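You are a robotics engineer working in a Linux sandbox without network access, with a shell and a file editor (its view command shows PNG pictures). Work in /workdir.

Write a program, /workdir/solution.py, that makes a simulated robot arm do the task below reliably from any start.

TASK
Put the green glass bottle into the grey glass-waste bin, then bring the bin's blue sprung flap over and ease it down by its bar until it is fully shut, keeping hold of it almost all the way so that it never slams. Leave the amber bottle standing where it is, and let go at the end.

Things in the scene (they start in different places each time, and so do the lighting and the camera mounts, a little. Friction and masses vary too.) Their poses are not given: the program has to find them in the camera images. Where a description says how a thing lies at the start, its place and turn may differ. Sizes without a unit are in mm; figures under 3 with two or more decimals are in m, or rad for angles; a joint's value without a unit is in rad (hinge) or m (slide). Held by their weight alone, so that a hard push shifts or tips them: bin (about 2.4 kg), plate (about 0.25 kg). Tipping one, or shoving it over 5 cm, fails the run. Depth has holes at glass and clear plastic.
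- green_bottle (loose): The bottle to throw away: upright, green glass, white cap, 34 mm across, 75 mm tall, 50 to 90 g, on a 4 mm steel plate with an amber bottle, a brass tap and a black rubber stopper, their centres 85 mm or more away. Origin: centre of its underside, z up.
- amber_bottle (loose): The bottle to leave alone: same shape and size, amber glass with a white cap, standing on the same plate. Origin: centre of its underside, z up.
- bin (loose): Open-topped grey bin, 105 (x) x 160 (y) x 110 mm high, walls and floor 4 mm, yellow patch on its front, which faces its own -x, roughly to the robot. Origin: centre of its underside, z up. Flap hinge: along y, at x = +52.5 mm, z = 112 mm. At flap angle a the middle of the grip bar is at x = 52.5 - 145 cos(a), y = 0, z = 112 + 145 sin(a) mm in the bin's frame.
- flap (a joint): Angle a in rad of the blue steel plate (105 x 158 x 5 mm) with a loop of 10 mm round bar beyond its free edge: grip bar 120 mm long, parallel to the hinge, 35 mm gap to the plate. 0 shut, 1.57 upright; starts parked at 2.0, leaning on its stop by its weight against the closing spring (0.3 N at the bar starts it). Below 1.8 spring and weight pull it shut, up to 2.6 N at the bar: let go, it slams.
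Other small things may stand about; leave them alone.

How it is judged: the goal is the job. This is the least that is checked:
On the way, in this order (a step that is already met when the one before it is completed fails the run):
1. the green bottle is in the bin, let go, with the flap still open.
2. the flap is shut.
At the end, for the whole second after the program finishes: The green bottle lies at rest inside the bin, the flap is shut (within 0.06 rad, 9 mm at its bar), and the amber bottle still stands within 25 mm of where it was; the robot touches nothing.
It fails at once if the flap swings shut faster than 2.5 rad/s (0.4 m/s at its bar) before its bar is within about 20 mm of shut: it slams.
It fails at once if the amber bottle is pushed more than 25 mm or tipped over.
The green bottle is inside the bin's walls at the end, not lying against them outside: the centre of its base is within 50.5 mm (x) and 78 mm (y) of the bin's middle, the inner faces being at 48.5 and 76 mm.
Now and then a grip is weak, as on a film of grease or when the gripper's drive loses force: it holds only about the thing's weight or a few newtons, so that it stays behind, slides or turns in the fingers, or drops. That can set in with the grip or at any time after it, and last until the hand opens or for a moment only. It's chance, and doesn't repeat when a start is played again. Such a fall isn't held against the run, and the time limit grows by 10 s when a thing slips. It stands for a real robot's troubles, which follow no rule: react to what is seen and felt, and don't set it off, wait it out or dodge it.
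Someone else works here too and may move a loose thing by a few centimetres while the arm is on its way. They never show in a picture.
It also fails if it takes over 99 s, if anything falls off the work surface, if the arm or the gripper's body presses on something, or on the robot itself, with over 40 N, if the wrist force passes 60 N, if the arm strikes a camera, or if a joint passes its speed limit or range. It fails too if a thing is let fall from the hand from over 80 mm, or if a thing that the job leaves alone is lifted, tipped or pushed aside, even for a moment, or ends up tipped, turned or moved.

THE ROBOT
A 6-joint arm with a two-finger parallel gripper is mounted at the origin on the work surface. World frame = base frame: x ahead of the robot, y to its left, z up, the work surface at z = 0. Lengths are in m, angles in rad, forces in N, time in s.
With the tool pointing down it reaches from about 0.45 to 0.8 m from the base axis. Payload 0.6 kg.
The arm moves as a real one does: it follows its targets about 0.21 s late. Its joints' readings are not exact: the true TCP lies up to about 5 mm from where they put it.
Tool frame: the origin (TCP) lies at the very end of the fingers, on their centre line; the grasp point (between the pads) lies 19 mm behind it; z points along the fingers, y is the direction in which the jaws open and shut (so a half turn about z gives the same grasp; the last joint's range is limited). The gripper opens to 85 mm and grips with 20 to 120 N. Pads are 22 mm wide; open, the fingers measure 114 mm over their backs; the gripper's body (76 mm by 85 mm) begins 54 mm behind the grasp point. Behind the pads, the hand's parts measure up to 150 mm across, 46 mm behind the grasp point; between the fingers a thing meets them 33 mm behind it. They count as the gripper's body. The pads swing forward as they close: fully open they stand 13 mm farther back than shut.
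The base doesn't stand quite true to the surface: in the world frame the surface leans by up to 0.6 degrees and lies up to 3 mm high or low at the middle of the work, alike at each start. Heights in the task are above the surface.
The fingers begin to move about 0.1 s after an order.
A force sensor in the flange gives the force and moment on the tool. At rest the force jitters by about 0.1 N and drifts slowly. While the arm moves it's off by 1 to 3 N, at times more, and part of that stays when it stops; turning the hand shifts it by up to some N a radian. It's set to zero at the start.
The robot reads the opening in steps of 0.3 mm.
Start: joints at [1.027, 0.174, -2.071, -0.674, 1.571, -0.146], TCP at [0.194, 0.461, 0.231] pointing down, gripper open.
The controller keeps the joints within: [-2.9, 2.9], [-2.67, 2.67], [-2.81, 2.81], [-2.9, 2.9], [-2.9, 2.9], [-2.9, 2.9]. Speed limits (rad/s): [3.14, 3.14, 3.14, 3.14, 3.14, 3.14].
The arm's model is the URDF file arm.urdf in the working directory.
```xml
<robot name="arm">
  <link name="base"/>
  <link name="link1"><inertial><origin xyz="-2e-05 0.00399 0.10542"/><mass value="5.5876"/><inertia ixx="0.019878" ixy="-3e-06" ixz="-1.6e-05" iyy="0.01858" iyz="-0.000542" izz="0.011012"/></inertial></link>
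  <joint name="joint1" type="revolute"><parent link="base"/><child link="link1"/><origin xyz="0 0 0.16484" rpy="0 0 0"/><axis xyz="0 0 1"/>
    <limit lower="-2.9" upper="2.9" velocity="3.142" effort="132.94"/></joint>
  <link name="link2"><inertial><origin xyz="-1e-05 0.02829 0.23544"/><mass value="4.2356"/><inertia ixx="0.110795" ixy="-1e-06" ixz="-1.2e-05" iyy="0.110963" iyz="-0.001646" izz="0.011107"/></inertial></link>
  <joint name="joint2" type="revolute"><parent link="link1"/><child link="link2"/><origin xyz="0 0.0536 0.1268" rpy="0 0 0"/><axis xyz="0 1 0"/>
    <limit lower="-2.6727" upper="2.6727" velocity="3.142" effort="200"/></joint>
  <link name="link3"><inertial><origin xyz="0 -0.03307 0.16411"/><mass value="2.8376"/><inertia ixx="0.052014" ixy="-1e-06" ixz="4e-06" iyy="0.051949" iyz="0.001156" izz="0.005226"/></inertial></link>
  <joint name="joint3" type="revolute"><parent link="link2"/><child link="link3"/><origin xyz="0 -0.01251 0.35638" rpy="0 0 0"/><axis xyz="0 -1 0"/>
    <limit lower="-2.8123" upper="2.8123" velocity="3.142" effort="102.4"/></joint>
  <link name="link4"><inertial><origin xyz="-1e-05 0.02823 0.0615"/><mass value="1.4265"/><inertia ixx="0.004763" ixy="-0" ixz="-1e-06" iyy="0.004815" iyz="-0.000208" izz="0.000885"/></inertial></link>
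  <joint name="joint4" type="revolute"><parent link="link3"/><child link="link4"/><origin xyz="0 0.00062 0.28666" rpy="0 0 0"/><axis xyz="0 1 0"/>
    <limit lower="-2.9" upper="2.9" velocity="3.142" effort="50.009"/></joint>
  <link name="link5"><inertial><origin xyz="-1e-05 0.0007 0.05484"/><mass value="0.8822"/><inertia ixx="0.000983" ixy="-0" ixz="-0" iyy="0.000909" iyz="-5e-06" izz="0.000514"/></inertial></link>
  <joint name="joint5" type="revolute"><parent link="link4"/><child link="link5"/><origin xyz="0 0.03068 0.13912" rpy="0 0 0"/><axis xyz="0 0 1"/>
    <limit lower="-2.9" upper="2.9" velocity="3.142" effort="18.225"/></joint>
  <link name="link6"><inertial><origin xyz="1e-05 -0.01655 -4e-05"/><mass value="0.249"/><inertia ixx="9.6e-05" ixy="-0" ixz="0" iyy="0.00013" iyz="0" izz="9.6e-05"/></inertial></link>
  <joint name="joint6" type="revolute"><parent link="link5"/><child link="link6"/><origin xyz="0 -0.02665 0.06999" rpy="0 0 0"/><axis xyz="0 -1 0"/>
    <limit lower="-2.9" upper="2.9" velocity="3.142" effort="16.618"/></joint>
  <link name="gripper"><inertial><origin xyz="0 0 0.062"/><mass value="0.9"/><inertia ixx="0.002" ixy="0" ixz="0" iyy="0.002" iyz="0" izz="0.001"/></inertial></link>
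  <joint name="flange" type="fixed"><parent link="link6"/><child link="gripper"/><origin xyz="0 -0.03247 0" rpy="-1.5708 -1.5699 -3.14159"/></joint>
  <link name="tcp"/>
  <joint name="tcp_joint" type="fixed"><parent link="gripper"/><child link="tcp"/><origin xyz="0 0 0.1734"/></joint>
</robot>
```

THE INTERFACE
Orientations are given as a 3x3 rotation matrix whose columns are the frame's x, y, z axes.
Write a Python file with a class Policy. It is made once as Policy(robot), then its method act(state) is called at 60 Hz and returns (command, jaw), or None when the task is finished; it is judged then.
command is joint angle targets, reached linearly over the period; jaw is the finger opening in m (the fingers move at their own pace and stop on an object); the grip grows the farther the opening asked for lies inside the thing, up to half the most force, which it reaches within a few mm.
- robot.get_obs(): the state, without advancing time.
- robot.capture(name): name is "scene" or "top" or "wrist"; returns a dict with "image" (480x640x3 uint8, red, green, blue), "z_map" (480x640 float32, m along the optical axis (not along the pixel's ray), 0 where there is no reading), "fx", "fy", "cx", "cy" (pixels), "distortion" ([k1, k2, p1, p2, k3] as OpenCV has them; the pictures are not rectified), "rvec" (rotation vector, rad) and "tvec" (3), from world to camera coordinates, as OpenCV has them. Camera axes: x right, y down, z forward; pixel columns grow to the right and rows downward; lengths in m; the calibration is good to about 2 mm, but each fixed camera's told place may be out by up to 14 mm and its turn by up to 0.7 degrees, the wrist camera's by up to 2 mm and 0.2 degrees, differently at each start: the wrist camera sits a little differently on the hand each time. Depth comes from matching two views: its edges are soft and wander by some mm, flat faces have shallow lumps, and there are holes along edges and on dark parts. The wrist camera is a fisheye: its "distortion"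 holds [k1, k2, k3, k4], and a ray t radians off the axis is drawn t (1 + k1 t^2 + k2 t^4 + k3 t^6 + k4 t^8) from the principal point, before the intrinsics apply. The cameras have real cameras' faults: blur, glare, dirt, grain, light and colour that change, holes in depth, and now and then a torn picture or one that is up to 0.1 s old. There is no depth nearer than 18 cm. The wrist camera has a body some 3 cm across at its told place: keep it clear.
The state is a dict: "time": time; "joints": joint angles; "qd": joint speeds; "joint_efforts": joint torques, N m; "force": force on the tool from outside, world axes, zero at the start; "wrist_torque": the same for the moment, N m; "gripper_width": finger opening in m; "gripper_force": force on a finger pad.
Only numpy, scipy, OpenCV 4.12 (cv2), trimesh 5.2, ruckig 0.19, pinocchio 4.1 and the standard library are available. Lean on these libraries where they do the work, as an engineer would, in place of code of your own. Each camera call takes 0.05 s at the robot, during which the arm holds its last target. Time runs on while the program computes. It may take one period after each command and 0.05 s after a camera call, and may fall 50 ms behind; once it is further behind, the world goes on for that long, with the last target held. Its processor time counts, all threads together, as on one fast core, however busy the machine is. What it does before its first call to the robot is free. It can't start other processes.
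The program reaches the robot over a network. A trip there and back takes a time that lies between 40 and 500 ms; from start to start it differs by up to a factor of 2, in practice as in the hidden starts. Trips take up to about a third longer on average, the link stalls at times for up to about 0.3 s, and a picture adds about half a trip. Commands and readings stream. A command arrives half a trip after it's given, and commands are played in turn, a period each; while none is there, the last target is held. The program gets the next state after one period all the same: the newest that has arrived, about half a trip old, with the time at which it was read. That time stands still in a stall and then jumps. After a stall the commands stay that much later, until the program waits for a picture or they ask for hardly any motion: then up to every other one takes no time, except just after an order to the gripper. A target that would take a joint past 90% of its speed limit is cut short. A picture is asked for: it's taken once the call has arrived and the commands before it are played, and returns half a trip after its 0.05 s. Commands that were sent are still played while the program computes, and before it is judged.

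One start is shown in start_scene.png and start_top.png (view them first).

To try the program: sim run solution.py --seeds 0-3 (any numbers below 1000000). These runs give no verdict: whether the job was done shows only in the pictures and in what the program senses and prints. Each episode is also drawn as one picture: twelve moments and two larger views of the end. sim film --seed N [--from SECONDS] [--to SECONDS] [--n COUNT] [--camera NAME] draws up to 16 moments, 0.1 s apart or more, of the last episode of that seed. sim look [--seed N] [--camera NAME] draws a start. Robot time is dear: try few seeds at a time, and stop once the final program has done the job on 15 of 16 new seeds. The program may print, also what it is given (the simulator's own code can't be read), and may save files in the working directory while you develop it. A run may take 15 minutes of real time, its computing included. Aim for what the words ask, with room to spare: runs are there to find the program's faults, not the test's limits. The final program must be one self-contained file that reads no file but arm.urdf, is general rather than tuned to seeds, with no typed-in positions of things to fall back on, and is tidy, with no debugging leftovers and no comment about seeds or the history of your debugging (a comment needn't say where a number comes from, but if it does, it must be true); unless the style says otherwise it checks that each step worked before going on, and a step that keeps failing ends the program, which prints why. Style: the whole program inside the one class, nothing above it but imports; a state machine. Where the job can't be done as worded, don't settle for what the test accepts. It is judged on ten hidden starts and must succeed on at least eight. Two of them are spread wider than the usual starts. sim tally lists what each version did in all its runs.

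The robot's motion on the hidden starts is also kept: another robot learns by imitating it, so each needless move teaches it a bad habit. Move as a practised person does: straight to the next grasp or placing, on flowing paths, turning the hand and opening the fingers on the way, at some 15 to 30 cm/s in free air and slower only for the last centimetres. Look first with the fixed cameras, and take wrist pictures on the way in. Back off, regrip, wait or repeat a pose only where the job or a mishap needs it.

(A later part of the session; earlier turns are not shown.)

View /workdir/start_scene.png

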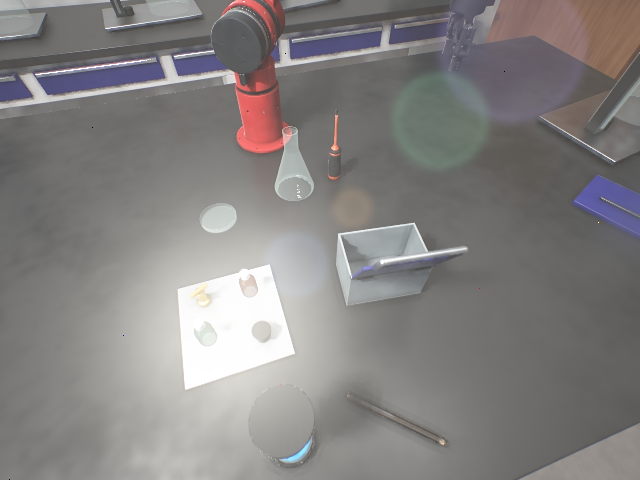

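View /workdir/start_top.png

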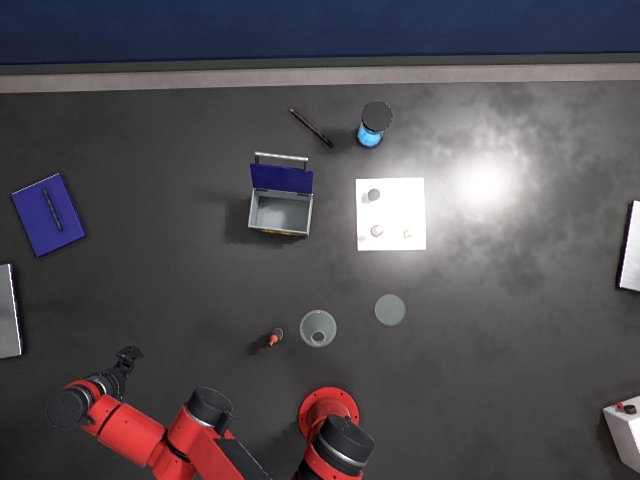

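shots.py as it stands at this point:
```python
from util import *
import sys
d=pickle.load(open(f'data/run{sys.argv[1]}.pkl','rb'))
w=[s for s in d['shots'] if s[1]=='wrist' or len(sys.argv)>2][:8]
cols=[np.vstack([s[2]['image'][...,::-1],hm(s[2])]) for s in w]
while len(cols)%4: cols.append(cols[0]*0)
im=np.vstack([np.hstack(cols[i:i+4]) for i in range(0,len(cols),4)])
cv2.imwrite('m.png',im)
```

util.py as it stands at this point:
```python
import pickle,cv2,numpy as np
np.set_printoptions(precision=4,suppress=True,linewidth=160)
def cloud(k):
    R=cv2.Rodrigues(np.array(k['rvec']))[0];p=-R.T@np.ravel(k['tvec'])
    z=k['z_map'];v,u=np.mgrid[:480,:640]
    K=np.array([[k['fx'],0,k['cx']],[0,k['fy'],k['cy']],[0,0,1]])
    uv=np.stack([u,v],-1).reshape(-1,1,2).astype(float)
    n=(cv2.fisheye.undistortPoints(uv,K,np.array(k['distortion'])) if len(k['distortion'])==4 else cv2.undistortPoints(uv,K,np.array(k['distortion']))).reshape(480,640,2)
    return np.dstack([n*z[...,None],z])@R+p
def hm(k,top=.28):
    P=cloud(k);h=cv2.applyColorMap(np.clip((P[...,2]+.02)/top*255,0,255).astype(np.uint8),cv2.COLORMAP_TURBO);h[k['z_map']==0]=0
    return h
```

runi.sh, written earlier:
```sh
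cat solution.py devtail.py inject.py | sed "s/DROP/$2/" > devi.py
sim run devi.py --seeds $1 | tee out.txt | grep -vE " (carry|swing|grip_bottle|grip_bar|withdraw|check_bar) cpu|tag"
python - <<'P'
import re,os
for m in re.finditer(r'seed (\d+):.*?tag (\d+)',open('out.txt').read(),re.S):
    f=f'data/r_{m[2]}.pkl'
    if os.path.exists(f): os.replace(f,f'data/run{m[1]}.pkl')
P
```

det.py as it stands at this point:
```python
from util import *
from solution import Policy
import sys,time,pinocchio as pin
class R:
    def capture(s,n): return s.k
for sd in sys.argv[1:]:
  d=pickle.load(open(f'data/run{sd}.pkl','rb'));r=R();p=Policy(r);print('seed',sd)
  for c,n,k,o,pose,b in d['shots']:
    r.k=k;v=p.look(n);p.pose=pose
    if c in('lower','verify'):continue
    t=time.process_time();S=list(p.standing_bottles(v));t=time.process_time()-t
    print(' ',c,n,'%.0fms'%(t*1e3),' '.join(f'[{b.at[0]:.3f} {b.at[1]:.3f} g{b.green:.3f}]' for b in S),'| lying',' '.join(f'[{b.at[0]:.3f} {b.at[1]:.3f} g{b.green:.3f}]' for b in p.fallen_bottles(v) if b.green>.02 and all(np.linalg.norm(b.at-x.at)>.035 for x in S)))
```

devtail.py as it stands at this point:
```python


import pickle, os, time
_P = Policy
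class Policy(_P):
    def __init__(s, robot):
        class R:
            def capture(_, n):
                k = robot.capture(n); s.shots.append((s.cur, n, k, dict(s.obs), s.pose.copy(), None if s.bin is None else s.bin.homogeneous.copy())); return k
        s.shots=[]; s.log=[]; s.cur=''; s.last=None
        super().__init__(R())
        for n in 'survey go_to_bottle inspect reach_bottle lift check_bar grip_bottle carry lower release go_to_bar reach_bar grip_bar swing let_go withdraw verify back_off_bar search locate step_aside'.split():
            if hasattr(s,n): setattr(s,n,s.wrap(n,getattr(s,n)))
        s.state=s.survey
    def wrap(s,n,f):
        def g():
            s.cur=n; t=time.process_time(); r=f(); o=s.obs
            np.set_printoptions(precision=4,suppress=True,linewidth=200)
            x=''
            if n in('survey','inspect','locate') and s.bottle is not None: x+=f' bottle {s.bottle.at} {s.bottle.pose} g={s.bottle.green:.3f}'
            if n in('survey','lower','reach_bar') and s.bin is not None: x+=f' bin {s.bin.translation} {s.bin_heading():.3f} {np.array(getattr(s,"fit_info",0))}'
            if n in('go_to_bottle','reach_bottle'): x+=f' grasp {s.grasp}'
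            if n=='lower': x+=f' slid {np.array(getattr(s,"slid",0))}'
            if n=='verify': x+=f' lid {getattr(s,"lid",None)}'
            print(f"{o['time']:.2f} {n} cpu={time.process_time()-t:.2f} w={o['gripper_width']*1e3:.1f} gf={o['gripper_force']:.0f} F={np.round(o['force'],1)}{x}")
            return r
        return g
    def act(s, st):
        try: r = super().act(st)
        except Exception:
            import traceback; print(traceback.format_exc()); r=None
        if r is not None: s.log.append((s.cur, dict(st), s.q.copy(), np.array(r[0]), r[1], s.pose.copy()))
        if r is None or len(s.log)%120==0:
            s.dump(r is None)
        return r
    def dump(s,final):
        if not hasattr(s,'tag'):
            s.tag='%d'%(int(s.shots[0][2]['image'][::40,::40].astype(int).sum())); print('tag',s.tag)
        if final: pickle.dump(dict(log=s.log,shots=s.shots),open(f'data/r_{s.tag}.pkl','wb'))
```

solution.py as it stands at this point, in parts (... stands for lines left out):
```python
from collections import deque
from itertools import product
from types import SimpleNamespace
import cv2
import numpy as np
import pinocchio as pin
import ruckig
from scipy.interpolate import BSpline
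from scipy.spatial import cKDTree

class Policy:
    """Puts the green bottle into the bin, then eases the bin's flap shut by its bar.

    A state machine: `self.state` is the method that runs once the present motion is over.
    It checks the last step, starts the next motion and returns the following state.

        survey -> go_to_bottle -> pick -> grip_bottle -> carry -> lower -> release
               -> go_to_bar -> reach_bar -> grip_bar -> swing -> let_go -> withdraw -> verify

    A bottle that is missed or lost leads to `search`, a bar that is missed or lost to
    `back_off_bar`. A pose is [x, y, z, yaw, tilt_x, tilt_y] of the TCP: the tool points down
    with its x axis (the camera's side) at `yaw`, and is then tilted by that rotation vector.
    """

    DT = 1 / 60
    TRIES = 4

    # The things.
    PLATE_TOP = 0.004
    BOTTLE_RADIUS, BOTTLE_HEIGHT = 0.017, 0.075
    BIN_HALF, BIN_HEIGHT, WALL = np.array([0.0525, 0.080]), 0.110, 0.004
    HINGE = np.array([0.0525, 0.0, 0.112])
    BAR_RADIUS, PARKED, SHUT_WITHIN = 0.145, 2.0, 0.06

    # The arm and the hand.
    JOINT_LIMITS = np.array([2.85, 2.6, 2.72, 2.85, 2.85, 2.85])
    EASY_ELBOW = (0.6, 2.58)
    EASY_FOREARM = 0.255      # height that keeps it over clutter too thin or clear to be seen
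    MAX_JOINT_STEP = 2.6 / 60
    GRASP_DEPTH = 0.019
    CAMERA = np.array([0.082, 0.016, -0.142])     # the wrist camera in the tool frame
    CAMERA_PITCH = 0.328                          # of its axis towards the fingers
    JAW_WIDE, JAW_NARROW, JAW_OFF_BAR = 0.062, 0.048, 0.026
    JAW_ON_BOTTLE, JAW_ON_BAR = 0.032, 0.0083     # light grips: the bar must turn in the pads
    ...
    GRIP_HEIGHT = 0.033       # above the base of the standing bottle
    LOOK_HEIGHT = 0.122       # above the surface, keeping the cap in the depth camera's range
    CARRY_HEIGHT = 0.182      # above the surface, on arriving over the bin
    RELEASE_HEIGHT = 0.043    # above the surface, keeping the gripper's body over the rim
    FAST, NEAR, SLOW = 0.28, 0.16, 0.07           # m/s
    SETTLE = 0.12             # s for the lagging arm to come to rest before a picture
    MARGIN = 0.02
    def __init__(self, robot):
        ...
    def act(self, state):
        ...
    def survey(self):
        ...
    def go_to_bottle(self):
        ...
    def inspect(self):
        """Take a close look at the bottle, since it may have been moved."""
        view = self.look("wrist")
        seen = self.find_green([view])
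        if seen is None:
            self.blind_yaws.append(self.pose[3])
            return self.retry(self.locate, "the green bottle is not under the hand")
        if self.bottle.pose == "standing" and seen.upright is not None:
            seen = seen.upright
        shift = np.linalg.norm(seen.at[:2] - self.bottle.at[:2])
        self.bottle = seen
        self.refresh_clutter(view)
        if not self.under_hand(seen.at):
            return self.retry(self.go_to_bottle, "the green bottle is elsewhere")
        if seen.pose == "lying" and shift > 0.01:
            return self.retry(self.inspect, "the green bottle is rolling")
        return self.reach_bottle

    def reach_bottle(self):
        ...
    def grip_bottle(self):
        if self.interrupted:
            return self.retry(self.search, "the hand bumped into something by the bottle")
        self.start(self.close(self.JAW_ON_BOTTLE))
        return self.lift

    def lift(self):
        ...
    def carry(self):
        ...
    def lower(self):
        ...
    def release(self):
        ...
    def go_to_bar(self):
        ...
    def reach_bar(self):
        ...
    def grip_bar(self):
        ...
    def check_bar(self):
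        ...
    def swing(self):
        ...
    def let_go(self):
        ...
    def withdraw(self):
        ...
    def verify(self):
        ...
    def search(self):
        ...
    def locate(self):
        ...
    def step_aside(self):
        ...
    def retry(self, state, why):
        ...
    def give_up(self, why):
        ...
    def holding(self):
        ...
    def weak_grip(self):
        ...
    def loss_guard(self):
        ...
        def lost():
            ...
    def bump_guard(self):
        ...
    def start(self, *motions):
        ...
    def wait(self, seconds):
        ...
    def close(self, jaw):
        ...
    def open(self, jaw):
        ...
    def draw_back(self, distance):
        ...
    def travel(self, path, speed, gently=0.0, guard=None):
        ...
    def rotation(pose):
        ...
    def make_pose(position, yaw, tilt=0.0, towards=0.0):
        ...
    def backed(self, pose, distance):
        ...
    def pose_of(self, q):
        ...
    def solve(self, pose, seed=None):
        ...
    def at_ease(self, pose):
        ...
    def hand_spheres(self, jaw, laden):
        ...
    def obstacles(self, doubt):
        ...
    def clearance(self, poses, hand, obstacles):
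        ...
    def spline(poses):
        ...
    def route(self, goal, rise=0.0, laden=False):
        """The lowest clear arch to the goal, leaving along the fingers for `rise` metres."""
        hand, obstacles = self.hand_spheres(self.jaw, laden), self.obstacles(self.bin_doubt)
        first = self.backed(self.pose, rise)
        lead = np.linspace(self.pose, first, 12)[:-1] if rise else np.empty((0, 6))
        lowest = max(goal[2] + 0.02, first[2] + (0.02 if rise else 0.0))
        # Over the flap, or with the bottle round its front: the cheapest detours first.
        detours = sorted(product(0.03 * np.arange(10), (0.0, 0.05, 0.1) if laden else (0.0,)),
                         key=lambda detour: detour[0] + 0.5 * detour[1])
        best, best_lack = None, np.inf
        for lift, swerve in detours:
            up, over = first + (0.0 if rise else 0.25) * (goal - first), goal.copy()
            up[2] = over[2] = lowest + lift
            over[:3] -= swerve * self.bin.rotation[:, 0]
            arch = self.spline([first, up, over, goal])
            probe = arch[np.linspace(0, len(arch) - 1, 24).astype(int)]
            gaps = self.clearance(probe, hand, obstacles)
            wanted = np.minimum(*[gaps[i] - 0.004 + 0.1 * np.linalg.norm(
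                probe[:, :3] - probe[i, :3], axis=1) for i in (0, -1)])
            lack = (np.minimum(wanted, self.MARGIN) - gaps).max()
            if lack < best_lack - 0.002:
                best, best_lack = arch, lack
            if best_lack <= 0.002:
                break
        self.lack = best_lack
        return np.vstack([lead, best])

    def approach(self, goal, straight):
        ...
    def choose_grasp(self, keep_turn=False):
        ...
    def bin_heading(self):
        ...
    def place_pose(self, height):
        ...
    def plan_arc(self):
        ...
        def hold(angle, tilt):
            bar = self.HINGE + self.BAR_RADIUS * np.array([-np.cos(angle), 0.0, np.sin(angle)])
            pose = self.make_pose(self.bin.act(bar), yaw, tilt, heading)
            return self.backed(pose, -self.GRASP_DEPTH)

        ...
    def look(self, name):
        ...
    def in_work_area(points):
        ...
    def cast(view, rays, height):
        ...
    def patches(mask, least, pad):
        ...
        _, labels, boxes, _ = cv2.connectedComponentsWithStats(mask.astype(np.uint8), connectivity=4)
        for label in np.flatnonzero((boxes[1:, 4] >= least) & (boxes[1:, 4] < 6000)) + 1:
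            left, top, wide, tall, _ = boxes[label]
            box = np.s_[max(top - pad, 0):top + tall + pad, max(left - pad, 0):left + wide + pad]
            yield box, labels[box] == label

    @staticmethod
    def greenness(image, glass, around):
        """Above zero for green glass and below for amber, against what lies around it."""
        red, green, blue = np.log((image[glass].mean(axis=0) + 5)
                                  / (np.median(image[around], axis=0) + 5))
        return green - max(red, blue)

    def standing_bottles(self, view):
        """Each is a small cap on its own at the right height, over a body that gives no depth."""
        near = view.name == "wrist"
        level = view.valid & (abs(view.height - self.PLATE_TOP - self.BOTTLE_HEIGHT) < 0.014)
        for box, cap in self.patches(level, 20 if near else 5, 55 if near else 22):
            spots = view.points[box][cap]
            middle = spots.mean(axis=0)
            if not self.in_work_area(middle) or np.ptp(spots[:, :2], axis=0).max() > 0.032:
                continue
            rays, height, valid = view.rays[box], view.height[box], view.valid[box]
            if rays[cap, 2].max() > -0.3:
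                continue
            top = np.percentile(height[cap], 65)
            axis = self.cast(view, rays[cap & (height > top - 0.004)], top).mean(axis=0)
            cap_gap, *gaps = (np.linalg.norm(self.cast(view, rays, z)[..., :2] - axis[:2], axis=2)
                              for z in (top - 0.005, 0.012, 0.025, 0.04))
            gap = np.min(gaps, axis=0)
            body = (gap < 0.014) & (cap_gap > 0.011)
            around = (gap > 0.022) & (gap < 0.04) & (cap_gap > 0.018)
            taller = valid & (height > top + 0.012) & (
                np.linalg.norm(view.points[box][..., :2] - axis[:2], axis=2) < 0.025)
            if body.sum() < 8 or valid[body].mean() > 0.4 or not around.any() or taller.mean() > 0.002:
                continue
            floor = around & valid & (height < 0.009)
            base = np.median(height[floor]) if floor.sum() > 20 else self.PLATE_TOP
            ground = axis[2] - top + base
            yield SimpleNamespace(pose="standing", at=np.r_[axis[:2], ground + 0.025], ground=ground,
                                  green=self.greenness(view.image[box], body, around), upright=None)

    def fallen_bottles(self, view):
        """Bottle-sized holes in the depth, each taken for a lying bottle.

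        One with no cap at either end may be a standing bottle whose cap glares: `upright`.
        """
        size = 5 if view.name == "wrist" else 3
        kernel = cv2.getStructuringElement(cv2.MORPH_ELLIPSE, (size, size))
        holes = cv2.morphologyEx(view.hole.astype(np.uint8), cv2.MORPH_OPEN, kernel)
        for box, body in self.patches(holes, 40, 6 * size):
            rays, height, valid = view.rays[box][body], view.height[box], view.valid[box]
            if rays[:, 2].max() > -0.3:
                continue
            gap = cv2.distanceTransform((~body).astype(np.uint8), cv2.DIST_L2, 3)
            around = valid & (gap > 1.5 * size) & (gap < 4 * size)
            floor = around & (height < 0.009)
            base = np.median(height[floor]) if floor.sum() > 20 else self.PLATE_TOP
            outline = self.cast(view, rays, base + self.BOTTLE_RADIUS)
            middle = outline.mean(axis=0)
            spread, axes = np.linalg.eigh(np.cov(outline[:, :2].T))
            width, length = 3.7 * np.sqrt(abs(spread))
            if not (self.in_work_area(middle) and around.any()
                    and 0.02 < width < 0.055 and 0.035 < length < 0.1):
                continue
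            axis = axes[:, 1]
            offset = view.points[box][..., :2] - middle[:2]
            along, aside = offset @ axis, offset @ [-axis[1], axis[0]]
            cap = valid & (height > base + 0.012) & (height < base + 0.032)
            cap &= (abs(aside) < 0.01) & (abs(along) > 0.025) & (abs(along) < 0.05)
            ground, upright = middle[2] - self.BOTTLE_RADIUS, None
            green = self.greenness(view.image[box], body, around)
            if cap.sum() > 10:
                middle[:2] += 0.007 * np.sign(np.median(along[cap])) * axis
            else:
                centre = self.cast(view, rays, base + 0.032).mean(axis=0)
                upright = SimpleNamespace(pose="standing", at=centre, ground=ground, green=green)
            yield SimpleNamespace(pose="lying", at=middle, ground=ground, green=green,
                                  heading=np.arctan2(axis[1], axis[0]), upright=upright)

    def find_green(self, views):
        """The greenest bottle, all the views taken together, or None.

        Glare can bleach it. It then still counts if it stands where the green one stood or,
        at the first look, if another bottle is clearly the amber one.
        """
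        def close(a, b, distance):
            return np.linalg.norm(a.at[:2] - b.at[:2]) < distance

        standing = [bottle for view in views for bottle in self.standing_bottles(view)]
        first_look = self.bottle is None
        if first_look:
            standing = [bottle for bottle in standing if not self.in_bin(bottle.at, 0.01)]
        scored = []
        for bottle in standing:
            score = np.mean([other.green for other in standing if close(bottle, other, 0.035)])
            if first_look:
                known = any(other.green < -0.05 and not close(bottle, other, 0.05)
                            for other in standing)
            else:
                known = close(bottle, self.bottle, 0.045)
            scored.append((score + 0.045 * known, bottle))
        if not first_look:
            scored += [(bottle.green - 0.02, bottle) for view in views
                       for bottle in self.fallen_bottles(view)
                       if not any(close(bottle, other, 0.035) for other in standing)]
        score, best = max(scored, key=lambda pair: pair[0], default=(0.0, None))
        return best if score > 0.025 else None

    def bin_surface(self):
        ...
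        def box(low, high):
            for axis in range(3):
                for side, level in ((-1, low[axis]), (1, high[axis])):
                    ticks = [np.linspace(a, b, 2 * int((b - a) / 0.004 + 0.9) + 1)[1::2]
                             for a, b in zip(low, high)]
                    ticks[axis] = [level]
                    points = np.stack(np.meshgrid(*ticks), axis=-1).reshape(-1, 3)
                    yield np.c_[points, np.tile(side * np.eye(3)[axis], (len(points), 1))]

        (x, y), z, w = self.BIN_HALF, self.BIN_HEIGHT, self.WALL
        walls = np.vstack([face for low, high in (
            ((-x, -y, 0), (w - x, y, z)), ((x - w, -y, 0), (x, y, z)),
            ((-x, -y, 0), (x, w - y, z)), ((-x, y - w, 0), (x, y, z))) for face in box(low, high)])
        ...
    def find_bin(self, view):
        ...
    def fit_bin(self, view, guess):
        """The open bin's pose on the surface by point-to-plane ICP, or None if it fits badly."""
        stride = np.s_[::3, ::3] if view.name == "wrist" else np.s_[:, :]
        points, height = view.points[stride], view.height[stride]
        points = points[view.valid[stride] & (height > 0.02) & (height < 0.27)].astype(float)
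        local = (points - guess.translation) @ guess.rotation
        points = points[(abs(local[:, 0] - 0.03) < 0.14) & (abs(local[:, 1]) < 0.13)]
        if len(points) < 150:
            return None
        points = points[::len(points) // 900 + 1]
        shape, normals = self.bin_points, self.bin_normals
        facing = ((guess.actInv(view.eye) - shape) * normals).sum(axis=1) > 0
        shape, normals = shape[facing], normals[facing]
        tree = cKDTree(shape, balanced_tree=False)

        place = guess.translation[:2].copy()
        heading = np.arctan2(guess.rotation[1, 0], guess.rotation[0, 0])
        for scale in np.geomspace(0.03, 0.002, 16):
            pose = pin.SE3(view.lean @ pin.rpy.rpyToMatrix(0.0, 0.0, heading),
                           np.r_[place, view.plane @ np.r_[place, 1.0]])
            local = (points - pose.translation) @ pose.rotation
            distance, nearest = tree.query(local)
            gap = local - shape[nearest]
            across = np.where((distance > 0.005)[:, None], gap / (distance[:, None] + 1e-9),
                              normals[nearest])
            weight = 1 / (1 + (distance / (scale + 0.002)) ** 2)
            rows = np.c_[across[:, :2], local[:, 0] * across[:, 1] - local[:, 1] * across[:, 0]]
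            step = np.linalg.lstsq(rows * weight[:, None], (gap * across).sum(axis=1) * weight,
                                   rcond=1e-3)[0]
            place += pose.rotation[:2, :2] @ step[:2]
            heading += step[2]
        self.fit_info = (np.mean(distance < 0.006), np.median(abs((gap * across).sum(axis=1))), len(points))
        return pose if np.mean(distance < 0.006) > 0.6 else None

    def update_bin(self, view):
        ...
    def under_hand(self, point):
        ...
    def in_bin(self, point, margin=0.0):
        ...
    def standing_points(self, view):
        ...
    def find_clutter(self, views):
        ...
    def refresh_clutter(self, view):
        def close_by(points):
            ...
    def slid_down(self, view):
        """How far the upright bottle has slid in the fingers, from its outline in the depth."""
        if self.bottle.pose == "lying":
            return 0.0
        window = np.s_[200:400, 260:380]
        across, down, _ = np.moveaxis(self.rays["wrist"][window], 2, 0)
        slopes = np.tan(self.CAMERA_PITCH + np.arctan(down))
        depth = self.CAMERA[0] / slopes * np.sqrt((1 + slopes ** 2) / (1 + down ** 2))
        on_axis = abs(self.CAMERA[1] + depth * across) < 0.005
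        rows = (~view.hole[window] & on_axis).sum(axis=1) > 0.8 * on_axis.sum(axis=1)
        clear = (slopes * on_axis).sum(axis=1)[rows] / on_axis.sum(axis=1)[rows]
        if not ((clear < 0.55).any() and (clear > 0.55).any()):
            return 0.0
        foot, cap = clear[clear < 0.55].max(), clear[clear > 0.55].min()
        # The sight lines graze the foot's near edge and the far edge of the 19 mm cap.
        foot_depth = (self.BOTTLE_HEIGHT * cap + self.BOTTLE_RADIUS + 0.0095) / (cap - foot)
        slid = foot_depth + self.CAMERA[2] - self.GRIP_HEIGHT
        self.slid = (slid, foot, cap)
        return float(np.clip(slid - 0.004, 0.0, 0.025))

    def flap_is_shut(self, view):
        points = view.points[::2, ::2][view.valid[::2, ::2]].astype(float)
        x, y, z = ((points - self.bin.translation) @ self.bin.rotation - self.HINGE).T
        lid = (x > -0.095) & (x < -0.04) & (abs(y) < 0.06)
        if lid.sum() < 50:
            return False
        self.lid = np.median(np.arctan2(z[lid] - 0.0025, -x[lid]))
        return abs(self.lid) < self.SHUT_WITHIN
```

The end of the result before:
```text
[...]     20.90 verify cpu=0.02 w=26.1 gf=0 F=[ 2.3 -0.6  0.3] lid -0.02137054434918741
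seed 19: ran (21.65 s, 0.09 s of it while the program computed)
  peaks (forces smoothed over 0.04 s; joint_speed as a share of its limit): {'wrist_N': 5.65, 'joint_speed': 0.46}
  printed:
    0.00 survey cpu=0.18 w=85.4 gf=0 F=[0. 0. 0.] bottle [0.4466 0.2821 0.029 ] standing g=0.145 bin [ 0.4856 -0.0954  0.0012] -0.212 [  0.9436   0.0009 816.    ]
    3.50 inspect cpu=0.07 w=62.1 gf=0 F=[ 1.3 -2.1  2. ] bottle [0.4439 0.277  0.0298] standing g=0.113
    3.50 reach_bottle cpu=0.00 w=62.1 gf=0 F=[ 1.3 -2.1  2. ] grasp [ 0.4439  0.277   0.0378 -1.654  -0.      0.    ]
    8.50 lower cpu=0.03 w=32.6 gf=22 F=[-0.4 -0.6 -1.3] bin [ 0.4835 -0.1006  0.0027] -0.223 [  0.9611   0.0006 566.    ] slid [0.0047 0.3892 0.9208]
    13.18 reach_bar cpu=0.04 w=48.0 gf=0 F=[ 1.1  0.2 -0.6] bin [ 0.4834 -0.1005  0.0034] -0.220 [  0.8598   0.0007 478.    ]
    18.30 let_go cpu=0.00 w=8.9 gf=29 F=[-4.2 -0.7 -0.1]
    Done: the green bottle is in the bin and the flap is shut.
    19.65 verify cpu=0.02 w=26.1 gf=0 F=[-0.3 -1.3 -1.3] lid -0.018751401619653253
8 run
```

```bash
cd /workdir; python det.py 15; python shots.py 15 a
```

View /workdir/m.png

```text
seed 15
  survey top 5ms [0.655 -0.180 g-0.018] [0.626 -0.282 g0.001] | lying 
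  survey scene 4ms [0.653 -0.188 g-0.078] [0.625 -0.291 g0.059] | lying 
  inspect wrist 5ms [0.629 -0.285 g-0.032] | lying 
  locate wrist 5ms [0.629 -0.285 g-0.033] | lying 
  locate top 3ms [0.656 -0.182 g-0.024] | lying 
  locate scene 3ms [0.653 -0.188 g-0.070] | lying [0.623 -0.291 g0.055]
  inspect wrist 8ms [0.661 -0.188 g-0.134] [0.631 -0.286 g0.114] | lying 
  reach_bar wrist 5ms [0.605 0.124 g0.155] | lying
```

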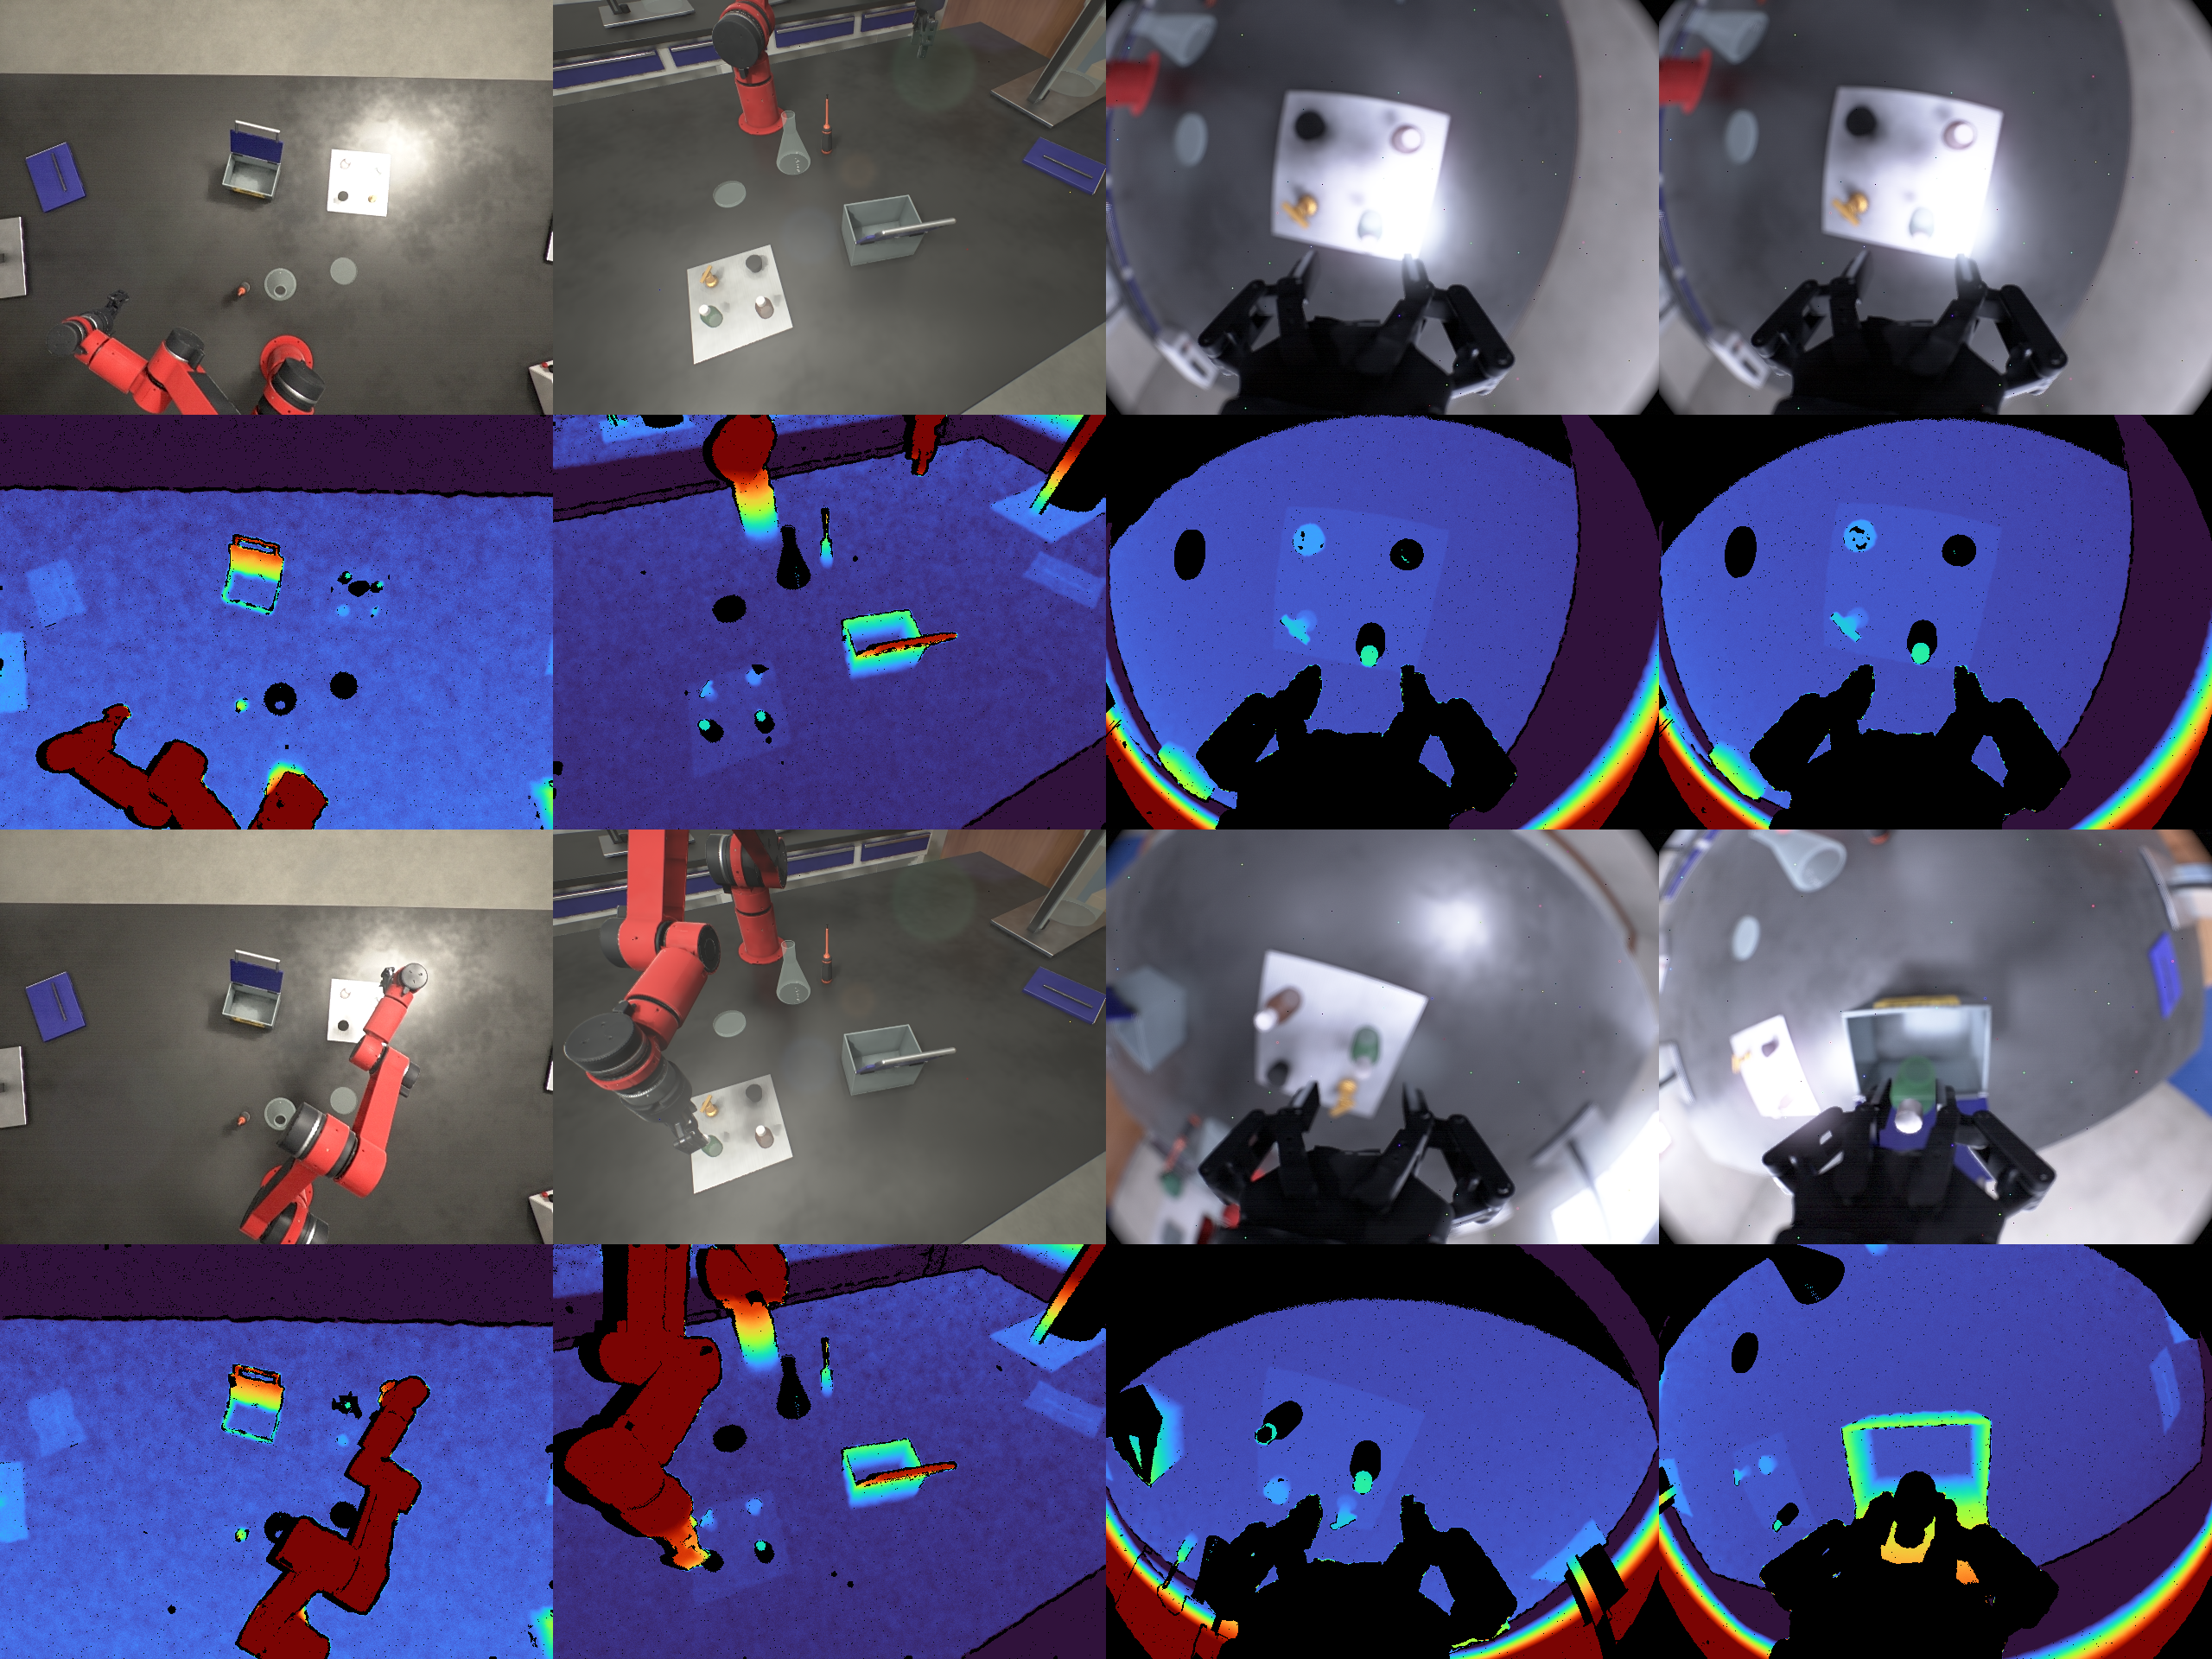

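```bash
cd /workdir; python - <<'E'
s=open('solution.py').read()
def rep(a,b):
    global s
    assert s.count(a)==1,(s.count(a),a)
    s=s.replace(a,b)
i=s.index("    def greenness");j=s.index("    def standing_bottles")
s=s[:i]+'''    def tint(image, glass, around):
        """The glass's green over its red and over its blue, against what lies around it."""
        red, green, blue = np.log((image[glass].mean(axis=0) + 5)
                                  / (np.median(image[around], axis=0) + 5))
        return green - red, green - blue

'''+s[j:]
rep("green=self.greenness(view.image[box], body, around), upright=None","green=self.tint(view.image[box], body, around)[0], upright=None")
rep("green = self.greenness(view.image[box], body, around)","green = min(self.tint(view.image[box], body, around))")
rep("""            score = np.mean([other.green for other in standing if close(bottle, other, 0.035)])
            if first_look:
                known = any(other.green < -0.05 and not close(bottle, other, 0.05)
                            for other in standing)""","""            score = np.mean([other.green for other in standing if close(bottle, other, 0.035)])
            if first_look:
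                known = any(other.green < min(score, 0.0) - 0.04 and not close(bottle, other, 0.05)
                            for other in standing)""")
rep("0.045 * known","0.055 * known")
rep("""        if seen.pose == "lying" and shift > 0.01:
""","""        if seen.pose == "lying" and shift > 0.007:
            self.start(self.wait(0.6))
""")
rep("TRIES = 4","TRIES = 5")
rep("        self.lack = best_lack\n","")
rep("        self.slid = (slid, foot, cap)\n","")
i=s.index("        self.fit_info");j=s.index("\n",i)+1;s=s[:i]+s[j:]
i=s.index("    def flap_is_shut")
s=s[:i]+'''    def flap_is_shut(self, view):
        """Whether the flap's top is seen level with its hinge over the front of the bin."""
        local = (view.points[view.valid] - self.bin.translation) @ self.bin.rotation
        radius = self.HINGE[0] - local[:, 0]
        lid = (radius > 0.055) & (radius < 0.098) & (abs(local[:, 1]) < 0.06)
        if lid.sum() < 100:
            return False
        rise = view.height[view.valid][lid] - self.HINGE[2] - self.FLAP_THICKNESS / 2
        return abs(np.median(rise / radius[lid])) < self.SHUT_WITHIN
'''
rep("    BAR_RADIUS, PARKED, SHUT_WITHIN = 0.145, 2.0, 0.06","    FLAP_THICKNESS, HINGE_TO_BAR = 0.005, 0.145\n    PARKED, SHUT_WITHIN = 2.0, 0.06")
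s=s.replace("self.BAR_RADIUS","self.HINGE_TO_BAR")
rep("""        survey -> go_to_bottle -> pick -> grip_bottle -> carry -> lower -> release
               -> go_to_bar -> reach_bar -> grip_bar -> swing -> let_go -> withdraw -> verify

    A bottle that is missed or lost leads to `search`, a bar that is missed or lost to
    `back_off_bar`. A pose is [x, y, z, yaw, tilt_x, tilt_y] of the TCP: the tool points down
    with its x axis (the camera's side) at `yaw`, and is then tilted by that rotation vector.
""","""        survey -> go_to_bottle -> inspect -> reach_bottle -> grip_bottle -> lift -> carry
               -> lower -> release -> go_to_bar -> reach_bar -> grip_bar -> check_bar
               -> swing -> let_go -> withdraw -> verify

    A bottle that is missed or lost leads to `search` and `locate`; a bar that is missed or
    lost leads to `withdraw` and `verify`, which starts on the flap again if it is still open.

    A pose is [x, y, z, yaw, tilt_x, tilt_y] of the TCP: the tool points down with its x axis
    (the camera's side) at `yaw`, and is then tilted by the rotation vector [tilt_x, tilt_y, 0].
""")
import re
s=s.replace("-> lift ->","-> check_bottle ->").replace("def lift(","def check_bottle(").replace("return self.lift\n","return self.check_bottle\n")
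s=s.replace("-> check_bottle -> carry\n               -> lower","-> check_bottle\n               -> carry -> lower").replace("-> grip_bar -> check_bar\n               -> swing","-> grip_bar\n               -> check_bar -> swing")
open('solution.py','w').write(s)
E
sed -i 's/reach_bottle lift/reach_bottle check_bottle/' devtail.py
python - <<'E'
from util import *
from solution import Policy
import pinocchio as pin
class R:
    def capture(s,n): return s.k
for sd in list(range(10))+list(range(12,20)):
    d=pickle.load(open(f'data/run{sd}.pkl','rb'));r=R();p=Policy(r);V=[];out=[]
    for c,n,k,o,pose,b in d['shots']:
        r.k=k;v=p.look(n);p.pose=pose
        if b is not None:p.bin=pin.SE3(b)
        if c=='survey':V.append(v);continue
        if V: p.bottle=p.find_green(V);V=[];out.append(p.bottle.at[:2])
        if c in('inspect','pick'): g=p.find_green([v]);out.append(None if g is None else (g.pose,g.at[:2],round(float(g.green),3)))
        if c in('verify','reach_bar'): out.append((c,bool(p.flap_is_shut(v))))
    print(sd,*out)
E
bash runi.sh 17 42
cat > inject2.py <<'E'


_Q = Policy
class Policy(_Q):
    c={}; weak={}
    def weak_grip(s):
        if s.cur not in s.weak: s.weak[s.cur]=1; return True
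        return super().weak_grip()
    def act(s, st):
        st=dict(st); s.c[s.cur]=s.c.get(s.cur,0)+1
        if s.cur in('carry','swing') and 60<s.c[s.cur]<67: st['gripper_force']=0.; st['gripper_width']=s.jaw
        return super().act(st)
E
cat solution.py devtail.py inject2.py > devi.py; sim run devi.py --seeds 20
```

```text
0 [ 0.5499 -0.105 ] ('standing', array([ 0.5443, -0.1054]), 0.14) ('reach_bar', False) ('verify', True)
1 [0.4898 0.2507] ('standing', array([0.4965, 0.2401]), 0.199) ('reach_bar', False) ('verify', True)
2 [ 0.4757 -0.29  ] ('standing', array([ 0.4654, -0.2934]), 0.088) ('reach_bar', False) ('verify', True)
3 [0.4917 0.1472] ('standing', array([0.489 , 0.1596]), 0.085) ('reach_bar', False) ('verify', True)
4 [ 0.5347 -0.2211] ('standing', array([ 0.5451, -0.2201]), 0.227) ('reach_bar', False) ('verify', True)
5 [0.6168 0.051 ] ('standing', array([0.6151, 0.053 ]), 0.133) ('reach_bar', False) ('verify', True)
6 [ 0.3757 -0.192 ] ('lying', array([ 0.3806, -0.1985]), 0.121) ('standing', array([ 0.3809, -0.1858]), 0.13) ('reach_bar', False) ('verify', True)
7 [0.5354 0.1814] ('standing', array([0.5345, 0.1852]), 0.136) ('reach_bar', False) ('verify', True)
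8 [ 0.5284 -0.1892] ('standing', array([ 0.528, -0.179]), 0.118) ('reach_bar', False) ('verify', True)
9 [ 0.6308 -0.022 ] ('standing', array([ 0.6173, -0.0222]), 0.077) ('reach_bar', False) ('verify', True)
12 [0.4338 0.2352] ('standing', array([0.426 , 0.2289]), 0.183) ('reach_bar', False) ('verify', True)
13 [0.6295 0.0547] ('standing', array([0.6155, 0.0519]), 0.138) ('reach_bar', False) ('verify', True)
14 [0.6435 0.2036] ('standing', array([0.6434, 0.1957]), 0.133) ('reach_bar', False) ('verify', True)
15 [ 0.6264 -0.2817] ('standing', array([ 0.6292, -0.285 ]), 0.023) ('standing', array([ 0.6311, -0.2865]), 0.156) ('reach_bar', False) ('verify', True)
16 [0.5682 0.1716] ('standing', array([0.5752, 0.1877]), 0.159) ('reach_bar', False) ('verify', True)
17 [ 0.447 -0.076] ('standing', array([ 0.4608, -0.0832]), 0.209) ('reach_bar', False) ('verify', True)
18 [0.5706 0.1663] ('standing', array([0.5623, 0.1646]), 0.134) ('reach_bar', False) ('verify', True)
19 [0.457 0.285] ('standing', array([0.4439, 0.277 ]), 0.134) ('reach_bar', False) ('verify', True)
seed 17: ran (27.18 s, 0.08 s of it while the program computed)
  peaks (forces smoothed over 0.04 s; joint_speed as a share of its limit): {'wrist_N': 7.83, 'joint_speed': 0.56}
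  printed:
    0.00 survey cpu=0.17 w=85.4 gf=0 F=[0. 0. 0.] bottle [ 0.4554 -0.0806  0.0279] standing g=0.169 bin [ 0.4951  0.2278 -0.0003] -0.062 0
    0.00 go_to_bottle cpu=0.01 w=85.4 gf=0 F=[0. 0. 0.] grasp [ 0.4554 -0.0806  0.0359  2.4799  0.      0.    ]
    3.83 inspect cpu=0.07 w=62.1 gf=0 F=[-1.2 -1.9  1.1] bottle [ 0.4607 -0.0832  0.0322] standing g=0.208
    3.83 reach_bottle cpu=0.00 w=62.1 gf=0 F=[-1.2 -1.9  1.1] grasp [ 0.4607 -0.0832  0.0402  2.4799  0.      0.    ]
    6.11 check_bottle cpu=0.00 w=32.6 gf=21 F=[-1.5 -0.7  3.8]
    Trying again: the bottle slipped from the fingers.
    7.74 lower cpu=0.00 w=32.1 gf=0 F=[-2.  -2.5 -0.4] bin [ 0.4951  0.2278 -0.0003] -0.062 0 slid 0
    7.74 search cpu=0.00 w=32.1 gf=0 F=[-2.  -2.5 -0.4]
    8.28 locate cpu=0.04 w=48.0 gf=0 F=[-0.7 -2.2  0.2] bottle [0.4919 0.0702 0.0194] lying g=0.269
    8.28 go_to_bottle cpu=0.02 w=48.0 gf=0 F=[-0.7 -2.2  0.2] grasp [ 0.4919  0.0702  0.0064  1.3803  0.     -0.    ]
    10.20 inspect cpu=0.03 w=62.1 gf=0 F=[ 0.3 -0.4  1.3] bottle [0.4946 0.0687 0.0196] lying g=0.248
    10.20 reach_bottle cpu=0.00 w=62.1 gf=0 F=[ 0.3 -0.4  1.3] grasp [ 0.4946  0.0687  0.0066  1.3387  0.     -0.    ]
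    12.50 check_bottle cpu=0.00 w=32.6 gf=32 F=[-1.   0.1  3. ]
    14.62 lower cpu=0.03 w=32.6 gf=32 F=[ 0.1 -1.7 -0.8] bin [0.4971 0.2221 0.0012] -0.067 0 slid 0
    16.43 release cpu=0.00 w=32.6 gf=32 F=[-0.3 -1.5  0.3]
    16.88 go_to_bar cpu=0.00 w=40.8 gf=0 F=[-1.2 -2.2  0.5]
    19.12 reach_bar cpu=0.04 w=48.0 gf=0 F=[-0.5 -0.8 -0.3] bin [0.4999 0.2213 0.0011] -0.072 0
    23.95 let_go cpu=0.00 w=8.9 gf=29 F=[-5.4 -0.5 -0.1]
    Done: the green bottle is in the bin and the flap is shut.
    25.33 verify cpu=0.03 w=26.1 gf=0 F=[-0.9 -0.4  0.6] lid None
seed 17 drawn, picture: /workdir/pics/film_25_17.png
1 run
seed 20: ran (26.47 s, 0.07 s of it while the program computed)
  peaks (forces smoothed over 0.04 s; joint_speed as a share of its limit): {'wrist_N': 7.32, 'joint_speed': 0.45}; upsets: ['bin was moved 26 mm at 9.8 s']
  printed:
    0.00 survey cpu=0.18 w=85.4 gf=0 F=[0. 0. 0.] bottle [0.5342 0.034  0.03  ] standing g=0.145 bin [ 0.489  -0.2517  0.0032] 0.003 0
    0.00 go_to_bottle cpu=0.01 w=85.4 gf=0 F=[0. 0. 0.] grasp [ 0.5342  0.034   0.038  -2.8382 -0.      0.    ]
    tag 64547
    4.58 inspect cpu=0.06 w=62.1 gf=0 F=[ 0.9 -3.9  0.1] bottle [0.533  0.0466 0.0323] standing g=0.162
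    4.58 reach_bottle cpu=0.00 w=62.1 gf=0 F=[ 0.9 -3.9  0.1] grasp [ 0.533   0.0466  0.0403 -2.8382 -0.      0.    ]
    6.36 grip_bottle cpu=0.00 w=62.1 gf=0 F=[-1.8 -6.3  0.7]
    Trying again: the grip on the bottle is weak.
    7.28 check_bottle cpu=0.00 w=32.2 gf=20 F=[-1.7 -6.4  1.3]
    7.88 grip_bottle cpu=0.00 w=47.3 gf=0 F=[-1.3 -6.   0.1]
    8.53 check_bottle cpu=0.00 w=32.6 gf=21 F=[-1.1 -6.3  0.8]
    8.53 carry cpu=0.01 w=32.6 gf=21 F=[-1.1 -6.3  0.8]
    Trying again: the grip on the bottle faltered.
    9.97 lower cpu=0.00 w=32.6 gf=21 F=[-2.2 -5.3 -0.6] bin [ 0.489  -0.2517  0.0032] 0.003 0 slid 0
    9.97 carry cpu=0.00 w=32.6 gf=21 F=[-2.2 -5.3 -0.6]
    11.08 lower cpu=0.03 w=32.6 gf=21 F=[-2.4 -6.1 -1.2] bin [ 0.4695 -0.2223  0.0057] 0.013 0 slid 0
    13.35 release cpu=0.00 w=32.6 gf=21 F=[-3.1 -5.1 -1.7]
    13.93 go_to_bar cpu=0.00 w=40.8 gf=0 F=[-2.2 -6.  -0.2]
    16.23 reach_bar cpu=0.04 w=48.0 gf=0 F=[ 2.8 -5.7 -0.9] bin [ 0.4691 -0.2231  0.0068] 0.009 0
    17.61 grip_bar cpu=0.00 w=48.0 gf=0 F=[ 4.3 -7.5  0.1]
    Trying again: the grip on the bar is weak.
    18.54 check_bar cpu=0.00 w=8.9 gf=26 F=[ 4.2 -6.3  0.5]
    19.10 grip_bar cpu=0.00 w=17.1 gf=0 F=[ 3.5 -6.2  0.5]
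    19.78 check_bar cpu=0.00 w=8.9 gf=26 F=[ 4.4 -6.1 -0.1]
    19.78 swing cpu=0.00 w=8.9 gf=26 F=[ 4.4 -6.1 -0.1]
    Trying again: the grip on the bar faltered.
    21.23 let_go cpu=0.00 w=8.9 gf=26 F=[ 3.6 -7.8 -2. ]
    21.23 swing cpu=0.00 w=8.9 gf=26 F=[ 3.6 -7.8 -2. ]
    22.95 let_go cpu=0.00 w=8.9 gf=27 F=[ 1.4 -6.4  0.2]
    23.46 withdraw cpu=0.00 w=18.5 gf=0 F=[ 2.7 -5.9  0.4]
    Done: the green bottle is in the bin and the flap is shut.
    24.40 verify cpu=0.03 w=26.1 gf=0 F=[ 3.2 -6.6 -0.5] lid None
seed 20 drawn, picture: /workdir/pics/film_26_20.png
1 run
```

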